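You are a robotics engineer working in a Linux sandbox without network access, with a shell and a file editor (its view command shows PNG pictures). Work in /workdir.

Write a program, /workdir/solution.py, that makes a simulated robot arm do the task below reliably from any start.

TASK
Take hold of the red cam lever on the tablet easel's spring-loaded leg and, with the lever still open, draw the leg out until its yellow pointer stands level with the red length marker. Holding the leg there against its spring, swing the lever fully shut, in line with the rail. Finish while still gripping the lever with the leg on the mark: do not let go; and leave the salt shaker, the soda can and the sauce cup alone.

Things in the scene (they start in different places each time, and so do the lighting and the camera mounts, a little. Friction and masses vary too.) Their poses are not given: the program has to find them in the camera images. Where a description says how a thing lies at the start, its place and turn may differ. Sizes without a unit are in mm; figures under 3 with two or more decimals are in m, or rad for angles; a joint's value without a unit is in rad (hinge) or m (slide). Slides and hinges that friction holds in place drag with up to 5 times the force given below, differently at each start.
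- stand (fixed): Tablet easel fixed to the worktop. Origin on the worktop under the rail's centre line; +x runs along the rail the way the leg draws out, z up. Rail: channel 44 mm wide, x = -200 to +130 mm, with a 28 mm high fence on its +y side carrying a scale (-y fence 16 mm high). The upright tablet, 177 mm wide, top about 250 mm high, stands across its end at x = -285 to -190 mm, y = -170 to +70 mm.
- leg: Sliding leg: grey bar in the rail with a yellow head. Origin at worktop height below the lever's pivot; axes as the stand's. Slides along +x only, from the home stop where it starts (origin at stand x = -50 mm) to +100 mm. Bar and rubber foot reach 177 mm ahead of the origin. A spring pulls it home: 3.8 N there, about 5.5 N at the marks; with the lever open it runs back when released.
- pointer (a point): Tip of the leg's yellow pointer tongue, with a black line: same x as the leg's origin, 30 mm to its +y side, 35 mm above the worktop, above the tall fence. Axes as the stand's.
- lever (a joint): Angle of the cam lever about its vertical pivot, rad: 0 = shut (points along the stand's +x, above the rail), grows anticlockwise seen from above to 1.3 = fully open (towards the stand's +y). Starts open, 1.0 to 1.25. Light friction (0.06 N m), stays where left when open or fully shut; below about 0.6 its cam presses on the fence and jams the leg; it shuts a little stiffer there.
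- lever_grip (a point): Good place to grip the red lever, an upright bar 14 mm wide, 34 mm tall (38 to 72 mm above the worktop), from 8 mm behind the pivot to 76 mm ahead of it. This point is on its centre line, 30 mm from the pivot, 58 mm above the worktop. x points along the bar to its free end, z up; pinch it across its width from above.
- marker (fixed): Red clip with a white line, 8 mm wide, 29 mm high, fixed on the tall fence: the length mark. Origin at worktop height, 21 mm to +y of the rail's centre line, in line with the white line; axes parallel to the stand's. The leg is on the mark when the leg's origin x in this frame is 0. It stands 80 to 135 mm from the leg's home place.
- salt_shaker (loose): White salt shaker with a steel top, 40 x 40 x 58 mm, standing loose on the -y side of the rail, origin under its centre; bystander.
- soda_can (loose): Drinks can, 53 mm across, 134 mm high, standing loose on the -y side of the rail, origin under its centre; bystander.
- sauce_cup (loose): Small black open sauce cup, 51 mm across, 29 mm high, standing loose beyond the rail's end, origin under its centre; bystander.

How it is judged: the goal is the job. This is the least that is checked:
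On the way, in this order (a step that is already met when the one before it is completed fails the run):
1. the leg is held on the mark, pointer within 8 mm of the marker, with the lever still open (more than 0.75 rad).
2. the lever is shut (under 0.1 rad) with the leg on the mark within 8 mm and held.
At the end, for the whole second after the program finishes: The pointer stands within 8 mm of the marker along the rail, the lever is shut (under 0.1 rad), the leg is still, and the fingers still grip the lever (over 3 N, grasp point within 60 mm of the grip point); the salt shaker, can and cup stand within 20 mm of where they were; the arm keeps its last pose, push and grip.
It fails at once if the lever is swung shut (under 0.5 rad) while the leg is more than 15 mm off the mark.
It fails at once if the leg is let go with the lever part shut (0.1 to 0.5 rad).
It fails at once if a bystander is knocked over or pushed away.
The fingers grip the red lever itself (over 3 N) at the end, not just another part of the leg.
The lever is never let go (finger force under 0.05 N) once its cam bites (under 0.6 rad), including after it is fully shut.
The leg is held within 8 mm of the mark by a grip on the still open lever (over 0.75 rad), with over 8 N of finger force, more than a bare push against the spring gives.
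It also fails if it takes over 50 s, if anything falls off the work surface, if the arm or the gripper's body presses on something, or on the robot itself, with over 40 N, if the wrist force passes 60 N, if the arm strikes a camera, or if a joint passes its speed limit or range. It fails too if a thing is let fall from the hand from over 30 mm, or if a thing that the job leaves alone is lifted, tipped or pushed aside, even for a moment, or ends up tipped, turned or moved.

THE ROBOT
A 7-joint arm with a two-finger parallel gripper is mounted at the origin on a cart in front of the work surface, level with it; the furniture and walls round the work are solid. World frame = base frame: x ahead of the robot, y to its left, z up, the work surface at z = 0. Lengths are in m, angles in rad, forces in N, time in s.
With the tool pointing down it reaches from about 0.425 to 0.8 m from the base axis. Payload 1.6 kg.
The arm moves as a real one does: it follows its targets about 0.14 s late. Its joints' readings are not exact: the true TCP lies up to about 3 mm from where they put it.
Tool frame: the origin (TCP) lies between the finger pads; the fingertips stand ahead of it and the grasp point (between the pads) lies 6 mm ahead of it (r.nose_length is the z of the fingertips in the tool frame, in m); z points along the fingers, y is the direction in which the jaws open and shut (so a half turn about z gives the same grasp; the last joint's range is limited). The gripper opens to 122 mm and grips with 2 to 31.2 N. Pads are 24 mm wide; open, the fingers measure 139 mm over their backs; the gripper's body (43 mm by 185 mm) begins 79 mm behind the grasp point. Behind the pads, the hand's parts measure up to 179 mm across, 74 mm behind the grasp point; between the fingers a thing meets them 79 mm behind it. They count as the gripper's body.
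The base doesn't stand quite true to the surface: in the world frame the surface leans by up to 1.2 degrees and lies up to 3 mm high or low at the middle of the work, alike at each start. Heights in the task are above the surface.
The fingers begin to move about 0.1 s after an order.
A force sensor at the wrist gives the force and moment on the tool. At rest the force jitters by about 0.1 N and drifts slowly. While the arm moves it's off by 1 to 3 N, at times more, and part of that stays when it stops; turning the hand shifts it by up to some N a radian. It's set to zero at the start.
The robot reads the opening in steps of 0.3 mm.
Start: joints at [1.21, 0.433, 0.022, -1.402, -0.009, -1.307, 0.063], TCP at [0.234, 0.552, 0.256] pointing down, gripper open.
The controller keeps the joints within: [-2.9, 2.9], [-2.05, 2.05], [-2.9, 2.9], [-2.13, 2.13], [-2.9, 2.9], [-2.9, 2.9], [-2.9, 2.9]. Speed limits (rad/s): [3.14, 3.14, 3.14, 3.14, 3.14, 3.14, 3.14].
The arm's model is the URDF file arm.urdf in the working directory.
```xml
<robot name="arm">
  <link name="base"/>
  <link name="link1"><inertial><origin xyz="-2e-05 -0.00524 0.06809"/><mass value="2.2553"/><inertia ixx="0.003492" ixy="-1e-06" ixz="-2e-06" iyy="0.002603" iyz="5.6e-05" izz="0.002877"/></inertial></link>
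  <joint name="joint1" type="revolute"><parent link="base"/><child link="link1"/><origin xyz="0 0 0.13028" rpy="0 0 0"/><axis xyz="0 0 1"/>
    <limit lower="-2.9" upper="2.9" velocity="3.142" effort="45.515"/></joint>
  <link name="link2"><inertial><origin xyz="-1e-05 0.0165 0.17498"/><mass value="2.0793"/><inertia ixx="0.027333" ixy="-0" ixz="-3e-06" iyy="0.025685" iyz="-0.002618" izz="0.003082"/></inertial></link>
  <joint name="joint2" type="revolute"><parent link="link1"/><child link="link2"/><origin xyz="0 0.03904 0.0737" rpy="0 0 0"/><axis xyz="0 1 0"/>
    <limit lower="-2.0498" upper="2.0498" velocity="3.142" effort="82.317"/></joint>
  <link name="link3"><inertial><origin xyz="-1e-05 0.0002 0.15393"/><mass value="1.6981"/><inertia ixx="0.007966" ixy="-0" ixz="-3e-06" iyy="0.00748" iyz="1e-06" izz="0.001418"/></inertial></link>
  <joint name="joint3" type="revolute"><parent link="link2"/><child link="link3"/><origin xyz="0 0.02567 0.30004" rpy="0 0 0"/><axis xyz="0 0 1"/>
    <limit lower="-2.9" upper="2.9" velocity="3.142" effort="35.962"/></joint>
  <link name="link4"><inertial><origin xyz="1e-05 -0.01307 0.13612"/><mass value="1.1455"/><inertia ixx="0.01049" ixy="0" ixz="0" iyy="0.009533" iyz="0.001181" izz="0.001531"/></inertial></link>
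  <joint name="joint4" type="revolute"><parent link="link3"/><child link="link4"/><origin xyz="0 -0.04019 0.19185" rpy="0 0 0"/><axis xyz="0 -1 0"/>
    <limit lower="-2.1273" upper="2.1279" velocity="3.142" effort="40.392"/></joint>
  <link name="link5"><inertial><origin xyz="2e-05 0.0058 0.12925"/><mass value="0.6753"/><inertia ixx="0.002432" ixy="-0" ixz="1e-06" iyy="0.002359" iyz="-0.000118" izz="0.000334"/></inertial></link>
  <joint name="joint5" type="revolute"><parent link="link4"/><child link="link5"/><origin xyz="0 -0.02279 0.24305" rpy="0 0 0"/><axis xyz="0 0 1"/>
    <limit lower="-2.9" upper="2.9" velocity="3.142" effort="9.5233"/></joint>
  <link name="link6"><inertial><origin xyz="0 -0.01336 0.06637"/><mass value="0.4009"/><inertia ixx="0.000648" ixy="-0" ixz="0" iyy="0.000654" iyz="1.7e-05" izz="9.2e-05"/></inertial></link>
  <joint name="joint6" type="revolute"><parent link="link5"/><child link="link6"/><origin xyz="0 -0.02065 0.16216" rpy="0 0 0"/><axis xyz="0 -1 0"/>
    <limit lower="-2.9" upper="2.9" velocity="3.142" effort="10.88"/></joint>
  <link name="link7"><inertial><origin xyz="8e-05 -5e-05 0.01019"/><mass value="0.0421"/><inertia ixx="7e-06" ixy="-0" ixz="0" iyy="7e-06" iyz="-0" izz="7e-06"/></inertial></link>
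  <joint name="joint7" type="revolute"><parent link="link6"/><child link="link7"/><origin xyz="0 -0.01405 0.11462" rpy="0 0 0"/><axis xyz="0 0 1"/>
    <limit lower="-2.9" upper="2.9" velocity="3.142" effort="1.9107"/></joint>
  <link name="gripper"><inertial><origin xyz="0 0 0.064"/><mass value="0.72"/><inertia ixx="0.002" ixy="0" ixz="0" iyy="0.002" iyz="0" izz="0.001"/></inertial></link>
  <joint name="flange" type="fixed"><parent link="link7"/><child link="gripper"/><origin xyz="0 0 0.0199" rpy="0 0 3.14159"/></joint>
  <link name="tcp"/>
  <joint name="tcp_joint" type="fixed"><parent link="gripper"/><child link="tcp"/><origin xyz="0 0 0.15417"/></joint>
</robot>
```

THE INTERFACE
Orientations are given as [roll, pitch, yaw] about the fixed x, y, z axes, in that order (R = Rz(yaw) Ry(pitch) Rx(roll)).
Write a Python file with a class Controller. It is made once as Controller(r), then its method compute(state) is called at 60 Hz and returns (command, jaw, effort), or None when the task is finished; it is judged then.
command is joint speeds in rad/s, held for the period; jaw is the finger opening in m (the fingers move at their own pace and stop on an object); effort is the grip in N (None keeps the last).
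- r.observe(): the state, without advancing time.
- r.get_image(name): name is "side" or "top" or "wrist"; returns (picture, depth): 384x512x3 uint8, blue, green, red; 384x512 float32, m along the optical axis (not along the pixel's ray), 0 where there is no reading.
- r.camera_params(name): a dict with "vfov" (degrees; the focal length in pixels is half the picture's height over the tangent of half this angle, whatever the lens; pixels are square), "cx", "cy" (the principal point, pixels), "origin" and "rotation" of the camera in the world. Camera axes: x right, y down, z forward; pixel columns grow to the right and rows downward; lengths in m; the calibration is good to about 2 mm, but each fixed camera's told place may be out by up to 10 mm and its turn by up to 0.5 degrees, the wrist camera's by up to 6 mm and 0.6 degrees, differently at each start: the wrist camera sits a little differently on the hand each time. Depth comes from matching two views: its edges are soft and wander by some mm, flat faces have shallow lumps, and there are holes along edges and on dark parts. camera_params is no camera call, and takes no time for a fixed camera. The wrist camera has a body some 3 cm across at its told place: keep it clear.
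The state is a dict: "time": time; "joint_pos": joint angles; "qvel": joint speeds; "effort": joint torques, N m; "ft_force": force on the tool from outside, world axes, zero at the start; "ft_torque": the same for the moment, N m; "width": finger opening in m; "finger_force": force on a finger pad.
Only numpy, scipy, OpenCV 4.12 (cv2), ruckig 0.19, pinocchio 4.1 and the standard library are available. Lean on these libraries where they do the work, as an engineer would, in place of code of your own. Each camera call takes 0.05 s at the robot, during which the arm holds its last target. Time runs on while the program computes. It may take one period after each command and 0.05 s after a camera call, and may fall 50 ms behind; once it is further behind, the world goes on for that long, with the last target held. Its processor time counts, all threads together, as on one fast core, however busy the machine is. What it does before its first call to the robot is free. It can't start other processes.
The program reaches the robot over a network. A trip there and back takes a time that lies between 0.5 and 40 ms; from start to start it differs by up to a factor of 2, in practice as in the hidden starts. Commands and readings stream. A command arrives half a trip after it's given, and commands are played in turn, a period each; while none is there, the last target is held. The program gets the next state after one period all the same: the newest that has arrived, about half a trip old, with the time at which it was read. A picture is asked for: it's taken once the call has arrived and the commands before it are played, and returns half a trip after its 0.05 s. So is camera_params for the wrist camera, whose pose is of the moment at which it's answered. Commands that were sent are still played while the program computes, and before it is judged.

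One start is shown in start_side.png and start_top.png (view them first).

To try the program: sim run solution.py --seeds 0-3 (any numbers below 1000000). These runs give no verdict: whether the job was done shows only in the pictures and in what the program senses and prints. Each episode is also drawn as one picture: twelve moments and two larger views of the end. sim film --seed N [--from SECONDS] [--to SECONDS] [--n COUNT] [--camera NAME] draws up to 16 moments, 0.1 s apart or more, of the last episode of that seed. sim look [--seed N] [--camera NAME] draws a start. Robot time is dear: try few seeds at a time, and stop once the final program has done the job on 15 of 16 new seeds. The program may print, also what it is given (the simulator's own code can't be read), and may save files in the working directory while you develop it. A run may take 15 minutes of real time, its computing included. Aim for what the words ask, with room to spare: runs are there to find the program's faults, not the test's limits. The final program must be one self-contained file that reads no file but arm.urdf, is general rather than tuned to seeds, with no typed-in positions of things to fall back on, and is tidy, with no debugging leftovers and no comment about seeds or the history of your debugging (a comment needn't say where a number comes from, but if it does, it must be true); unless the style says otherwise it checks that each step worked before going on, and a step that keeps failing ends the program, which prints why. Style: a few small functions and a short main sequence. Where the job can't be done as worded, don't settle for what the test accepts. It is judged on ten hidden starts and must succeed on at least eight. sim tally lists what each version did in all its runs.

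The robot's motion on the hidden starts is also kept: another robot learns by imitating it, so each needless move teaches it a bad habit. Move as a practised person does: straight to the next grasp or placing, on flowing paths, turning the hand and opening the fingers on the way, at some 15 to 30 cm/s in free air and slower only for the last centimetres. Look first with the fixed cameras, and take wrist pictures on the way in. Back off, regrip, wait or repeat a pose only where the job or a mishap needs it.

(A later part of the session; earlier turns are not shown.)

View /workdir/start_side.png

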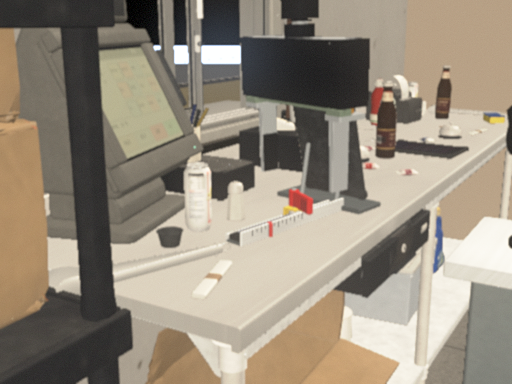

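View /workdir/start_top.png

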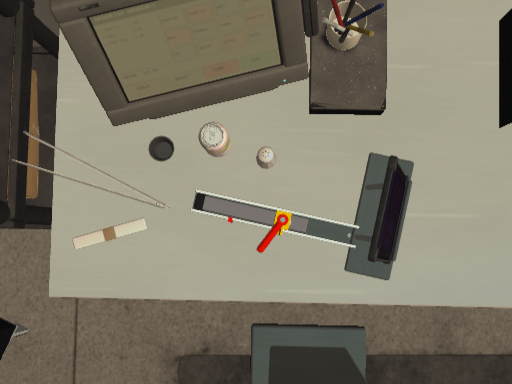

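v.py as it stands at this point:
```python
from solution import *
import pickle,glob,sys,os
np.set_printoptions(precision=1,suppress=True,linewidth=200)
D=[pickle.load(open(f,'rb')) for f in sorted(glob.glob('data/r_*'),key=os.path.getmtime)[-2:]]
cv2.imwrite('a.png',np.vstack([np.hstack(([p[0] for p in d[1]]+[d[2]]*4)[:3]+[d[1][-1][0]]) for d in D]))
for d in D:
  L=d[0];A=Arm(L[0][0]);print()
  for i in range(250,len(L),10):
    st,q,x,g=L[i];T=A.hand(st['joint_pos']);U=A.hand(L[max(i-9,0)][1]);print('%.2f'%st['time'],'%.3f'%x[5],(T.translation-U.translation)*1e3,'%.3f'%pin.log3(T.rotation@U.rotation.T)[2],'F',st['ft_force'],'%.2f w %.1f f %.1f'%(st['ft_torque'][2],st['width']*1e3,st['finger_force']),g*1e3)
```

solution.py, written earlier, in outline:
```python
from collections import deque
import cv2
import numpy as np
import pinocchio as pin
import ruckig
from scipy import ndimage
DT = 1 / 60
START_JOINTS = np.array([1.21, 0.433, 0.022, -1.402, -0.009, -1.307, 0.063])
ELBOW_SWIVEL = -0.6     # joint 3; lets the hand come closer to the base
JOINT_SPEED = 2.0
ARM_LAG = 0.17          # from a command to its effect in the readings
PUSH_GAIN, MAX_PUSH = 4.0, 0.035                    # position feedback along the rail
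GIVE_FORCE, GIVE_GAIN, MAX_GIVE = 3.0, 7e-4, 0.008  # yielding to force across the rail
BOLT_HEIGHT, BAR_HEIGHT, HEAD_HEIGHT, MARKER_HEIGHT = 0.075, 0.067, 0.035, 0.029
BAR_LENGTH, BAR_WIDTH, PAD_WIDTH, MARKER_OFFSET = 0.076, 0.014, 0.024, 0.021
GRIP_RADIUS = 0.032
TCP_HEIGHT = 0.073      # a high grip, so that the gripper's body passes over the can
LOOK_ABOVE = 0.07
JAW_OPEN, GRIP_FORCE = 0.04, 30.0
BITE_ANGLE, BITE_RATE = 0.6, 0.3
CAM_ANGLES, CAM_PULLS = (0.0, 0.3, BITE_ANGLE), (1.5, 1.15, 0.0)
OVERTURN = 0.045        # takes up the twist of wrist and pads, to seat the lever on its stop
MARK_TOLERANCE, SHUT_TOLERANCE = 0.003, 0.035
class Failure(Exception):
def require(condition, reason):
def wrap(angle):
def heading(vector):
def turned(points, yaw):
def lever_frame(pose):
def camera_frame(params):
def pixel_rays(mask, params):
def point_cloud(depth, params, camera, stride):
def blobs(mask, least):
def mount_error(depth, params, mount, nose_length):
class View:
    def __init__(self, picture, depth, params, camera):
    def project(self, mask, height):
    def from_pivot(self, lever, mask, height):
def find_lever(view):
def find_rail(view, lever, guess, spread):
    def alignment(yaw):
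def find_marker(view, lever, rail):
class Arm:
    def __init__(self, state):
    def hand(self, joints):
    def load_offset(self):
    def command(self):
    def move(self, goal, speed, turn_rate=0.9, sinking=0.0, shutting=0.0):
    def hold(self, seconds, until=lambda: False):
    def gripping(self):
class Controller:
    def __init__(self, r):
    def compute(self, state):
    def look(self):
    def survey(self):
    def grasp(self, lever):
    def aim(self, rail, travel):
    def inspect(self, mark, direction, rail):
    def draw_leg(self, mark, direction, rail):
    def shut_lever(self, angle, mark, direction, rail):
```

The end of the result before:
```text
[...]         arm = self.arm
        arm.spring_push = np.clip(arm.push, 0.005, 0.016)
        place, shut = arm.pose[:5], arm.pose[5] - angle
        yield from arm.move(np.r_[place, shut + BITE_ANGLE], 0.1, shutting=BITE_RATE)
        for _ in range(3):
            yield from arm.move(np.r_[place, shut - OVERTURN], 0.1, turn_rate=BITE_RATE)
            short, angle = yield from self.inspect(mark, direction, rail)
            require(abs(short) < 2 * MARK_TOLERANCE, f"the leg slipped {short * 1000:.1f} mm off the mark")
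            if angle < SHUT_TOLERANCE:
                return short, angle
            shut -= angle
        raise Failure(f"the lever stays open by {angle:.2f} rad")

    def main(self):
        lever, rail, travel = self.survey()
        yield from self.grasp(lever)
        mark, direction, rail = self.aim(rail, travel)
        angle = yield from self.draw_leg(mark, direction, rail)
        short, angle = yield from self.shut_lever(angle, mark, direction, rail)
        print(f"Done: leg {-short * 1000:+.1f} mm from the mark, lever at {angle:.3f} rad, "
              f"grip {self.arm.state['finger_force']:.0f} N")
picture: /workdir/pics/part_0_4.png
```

```bash
cd /workdir; cat > f.py <<'E'
from solution import *
g=np.random.default_rng(0);W=[]
for k in range(300):
    A=Arm({'joint_pos':START_JOINTS,'ft_force':np.zeros(3)});rail=np.pi/2+g.uniform(-.35,.35);an=g.uniform(1,1.25)
    l=np.r_[g.uniform(.44,.56),g.uniform(-.12,.08),.074,g.normal(.015,.005),g.normal(0,.005),wrap(rail+an)]
    V=list(A.move(l+[0,0,.07,0,0,0],.26,sinking=.06));l=l+g.normal(0,.006,6);V+=A.move(l,.09)
    V+=A.move(np.r_[l[:3]+g.uniform(.08,.135)*np.r_[np.cos(rail),np.sin(rail),.015],A.pose[3:]],.12)
    p,s=A.pose[:5],A.pose[5]-an;V+=A.move(np.r_[p,s+.6],.1,shutting=.3);V+=A.move(np.r_[p,s-.045],.1,turn_rate=.3)
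    v=np.array([c[0] for c in V]);q=START_JOINTS+np.cumsum(v,0)*DT;W.append(np.r_[len(V)*DT,abs(v).max(),abs(q).max(0)])
print(np.max(W,0).round(2))
E
python3 f.py && sim run solution.py --seeds 100-107
```

```text
[9.62 0.83 1.4  0.94 0.9  2.11 0.75 1.31 1.83]
seed 100: ran (12.1 s)
  peaks (forces smoothed over 0.04 s; joint_speed as a share of its limit): {'wrist_N': 19.71, 'joint_speed': 0.25}
  printed:
    Done: leg +0.1 mm from the mark, lever at -0.004 rad, grip 30 N
seed 101: ran (11.43 s)
  peaks (forces smoothed over 0.04 s; joint_speed as a share of its limit): {'wrist_N': 16.79, 'joint_speed': 0.23}
  printed:
    Done: leg -1.7 mm from the mark, lever at -0.002 rad, grip 30 N
seed 102: ran (11.64 s)
  peaks (forces smoothed over 0.04 s; joint_speed as a share of its limit): {'wrist_N': 15.12, 'joint_speed': 0.33}
  printed:
    Done: leg +1.6 mm from the mark, lever at -0.003 rad, grip 30 N
seed 103: ran (11.45 s)
  peaks (forces smoothed over 0.04 s; joint_speed as a share of its limit): {'wrist_N': 15.7, 'joint_speed': 0.23}
  printed:
    Done: leg +0.8 mm from the mark, lever at -0.003 rad, grip 30 N
seed 104: ran (11.28 s)
  peaks (forces smoothed over 0.04 s; joint_speed as a share of its limit): {'wrist_N': 15.27, 'joint_speed': 0.24}
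  printed:
    Done: leg +1.9 mm from the mark, lever at -0.007 rad, grip 30 N
seed 105: ran (8.69 s)
  peaks (forces smoothed over 0.04 s; joint_speed as a share of its limit): {'wrist_N': 28.83, 'joint_speed': 0.23}
  printed:
    Stopped: the leg stays 4.6 mm short of the mark
seed 106: ran (11.9 s)
  peaks (forces smoothed over 0.04 s; joint_speed as a share of its limit): {'wrist_N': 16.99, 'joint_speed': 0.25}
  printed:
    Done: leg +1.9 mm from the mark, lever at 0.001 rad, grip 30 N
seed 107: ran (11.35 s)
  peaks (forces smoothed over 0.04 s; joint_speed as a share of its limit): {'wrist_N': 18.78, 'joint_speed': 0.23}
  printed:
    Done: leg +0.6 mm from the mark, lever at -0.001 rad, grip 30 N
seed 100 drawn, picture: /workdir/pics/film_29_100.png
seed 101 drawn, picture: /workdir/pics/film_29_101.png
seed 102 drawn, picture: /workdir/pics/film_29_102.png
seed 103 drawn, picture: /workdir/pics/film_29_103.png
seed 104 drawn, picture: /workdir/pics/film_29_104.png
seed 105 drawn, picture: /workdir/pics/film_29_105.png
seed 106 drawn, picture: /workdir/pics/film_29_106.png
seed 107 drawn, picture: /workdir/pics/film_29_107.png
8 run
```

```bash
cd /workdir; sim run dev.py --seeds 105; sed -i 's/\[-2:\]/[-1:]/; s/len(L),10/len(L),6/' v.py; python3 v.py; sim tally
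```

View /workdir/pics/film_29_105.png

View /workdir/a.png

```text
seed 105: ran (8.74 s)
  peaks (forces smoothed over 0.04 s; joint_speed as a share of its limit): {'wrist_N': 28.83, 'joint_speed': 0.23}
  printed:
    inspect [0.0055 1.1729]
    inspect [0.0048 1.1276]
    inspect [0.0046 1.1006]
    Stopped: the leg stays 4.6 mm short of the mark
    4443729
seed 105 drawn, picture: /workdir/pics/film_30_105.png
1 run

4.33 -3.510 [0.2 0.  0.2] -0.003 F [ 2.  -2.8  1.9] -0.10 w 14.0 f 29.9 [0.  0.  0.  0.  0.1]
4.43 -3.510 [ 0.3 -0.   0.2] -0.002 F [ 2.  -2.9  1.8] -0.12 w 14.0 f 29.9 [0.  0.  0.  0.  0.1]
4.53 -3.510 [ 0.3 -1.1  0.2] -0.002 F [ 2.2 -3.6  2.6] -0.11 w 14.0 f 29.9 [0.  0.  0.  0.3 1.1]
4.63 -3.510 [ 0.3 -5.2  0.1] -0.003 F [ 2.4 -3.7  3.7] -0.01 w 14.0 f 29.9 [0.  0.  0.  1.5 5.2]
4.73 -3.510 [ 0.3 -8.8 -0.2] -0.003 F [ 3.7 -8.2  4.9] -0.03 w 14.0 f 30.0 [ 0.  -0.   0.   4.6  8.2]
4.83 -3.510 [ 0.4 -8.  -0.3] -0.003 F [ 2.1 -7.5  4.6] -0.05 w 14.0 f 30.0 [ 0.  -0.   0.1  7.3  5.1]
4.93 -3.510 [ 0.5 -8.2 -0.4] -0.003 F [ 1.8 -8.9  5.1] -0.03 w 14.0 f 30.0 [ 0.  -0.   0.1  8.6  2.1]
5.03 -3.510 [ 0.6 -8.3 -0.6] -0.003 F [ 2.4 -7.6  4.9] -0.03 w 14.0 f 30.0 [ 0.  -0.   0.1  9.   0.3]
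5.13 -3.510 [ 0.7 -8.5 -0.7] -0.003 F [ 3.3 -7.6  3.2] -0.03 w 14.0 f 30.0 [ 0.  -0.   0.1  8.9 -0.3]
5.23 -3.510 [ 0.8 -8.7 -0.8] -0.003 F [ 3.9 -8.6  3.3] -0.03 w 14.0 f 30.0 [ 0.  -0.   0.1  8.8 -0.1]
5.33 -3.510 [ 0.9 -9.3 -0.9] -0.003 F [ 3.4 -9.   2.4] -0.04 w 14.0 f 30.0 [ 0.  -0.   0.1  8.9  0.5]
5.43 -3.510 [ 0.9 -9.8 -0.9] -0.003 F [ 2.9 -8.8  2.7] -0.03 w 14.0 f 30.0 [ 0.  -0.   0.1  9.3  1.1]
5.53 -3.510 [  1.  -12.4  -1. ] -0.003 F [  3.9 -11.2   1.4] -0.02 w 14.0 f 30.0 [ 0.  -0.   0.1 10.1  3.4]
5.63 -3.510 [  1.  -14.4  -1.1] -0.003 F [  4.3 -11.1  -0.1] -0.03 w 14.0 f 30.0 [ 0.  -0.   0.1 11.9  4.9]
5.73 -3.510 [  1.  -15.8  -1.1] -0.004 F [  4.1 -12.7   0.2] -0.03 w 14.0 f 30.1 [ 0.  -0.   0.1 13.9  5. ]
5.83 -3.510 [  1.2 -17.2  -1.2] -0.016 F [  4.  -13.9   0.1] -0.09 w 14.0 f 30.1 [ 0.  -0.   0.1 15.8  4.8]
5.99 -3.510 [  1.3 -18.9  -1.2] -0.020 F [  4.2 -15.5  -0.2] -0.11 w 14.0 f 30.1 [ 0.  -0.   0.1 17.7  4.6]
6.09 -3.510 [  1.4 -20.7  -1.3] -0.023 F [  4.4 -16.1  -0.9] -0.14 w 14.0 f 30.1 [ 0.  -0.   0.1 19.5  4.6]
6.19 -3.510 [  1.5 -23.5  -1.3] -0.028 F [  4.6 -18.5  -0.6] -0.20 w 14.0 f 30.2 [ 0.  -0.   0.1 21.6  5.6]
6.29 -3.510 [  1.7 -27.2  -1.4] -0.034 F [  4.7 -21.3  -1.7] -0.26 w 14.0 f 30.2 [ 0.   0.   0.  24.3  7.7]
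6.39 -3.510 [  1.8 -30.7  -1.5] -0.039 F [  4.7 -22.9  -1.7] -0.30 w 14.0 f 30.2 [ 0.1  0.  -0.  27.7  9. ]
6.49 -3.510 [  1.9 -33.6  -1.6] -0.044 F [  4.8 -25.3  -1.6] -0.37 w 14.0 f 30.3 [ 0.1  0.  -0.1 31.3  8.8]
6.59 -3.510 [  2.  -36.7  -1.7] -0.049 F [  4.5 -27.3  -2. ] -0.42 w 14.0 f 30.3 [ 0.2  0.  -0.1 34.8  8.6]
6.75 -3.510 [  2.2 -39.8  -1.7] -0.055 F [  4.8 -29.   -1.7] -0.45 w 14.3 f 30.3 [ 0.2  0.  -0.2 35.   8.2]
6.85 -3.510 [  2.2 -41.7  -1.7] -0.057 F [  4.7 -29.6  -1.7] -0.46 w 14.3 f 30.4 [ 0.2  0.  -0.2 35.   8.3]
6.95 -3.510 [  2.2 -42.8  -1.7] -0.059 F [  4.6 -30.6  -1.5] -0.49 w 14.3 f 30.4 [ 0.3  0.  -0.2 35.   9.4]
7.05 -3.510 [  2.3 -44.7  -1.8] -0.061 F [  4.5 -31.2  -1.4] -0.52 w 14.3 f 30.4 [ 0.3  0.  -0.3 35.  11.4]
7.15 -3.510 [  2.3 -45.8  -1.8] -0.063 F [  4.4 -31.8  -1.5] -0.53 w 14.3 f 30.4 [ 0.3  0.  -0.3 35.  12.5]
7.25 -3.510 [  2.3 -45.8  -1.7] -0.063 F [  4.2 -31.7  -1.3] -0.53 w 14.3 f 30.4 [ 0.3  0.  -0.3 35.  12.6]
version 1, probe.py: 6 runs, on seeds 0-5; peak wrist force 2 N, highest fall 0 mm, largest shift of a thing to be left alone 0 mm
version 2, probe2.py: 3 runs, on seeds 0-2; peak wrist force 2 N, highest fall 0 mm, largest shift of a thing to be left alone 0 mm
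version 3, dev.py: 2 runs, on seeds 0-1; peak wrist force 13 N, highest fall 0 mm, largest shift of a thing to be left alone 0 mm
version 4, dev.py: 2 runs, on seeds 0-1; peak wrist force 16 N, highest fall 0 mm, largest shift of a thing to be left alone 0 mm
version 5, dev.py: 4 runs, on seeds 2-5; peak wrist force 22 N, highest fall 0 mm, largest shift of a thing to be left alone 0 mm
version 6, dev.py: 5 runs, on seeds 2-5,105; peak wrist force 29 N, highest fall 0 mm, largest shift of a thing to be left alone 0 mm
version 7, solution.py as it stands: 8 runs, on seeds 100-107; peak wrist force 29 N, highest fall 0 mm, largest shift of a thing to be left alone 0 mm
```

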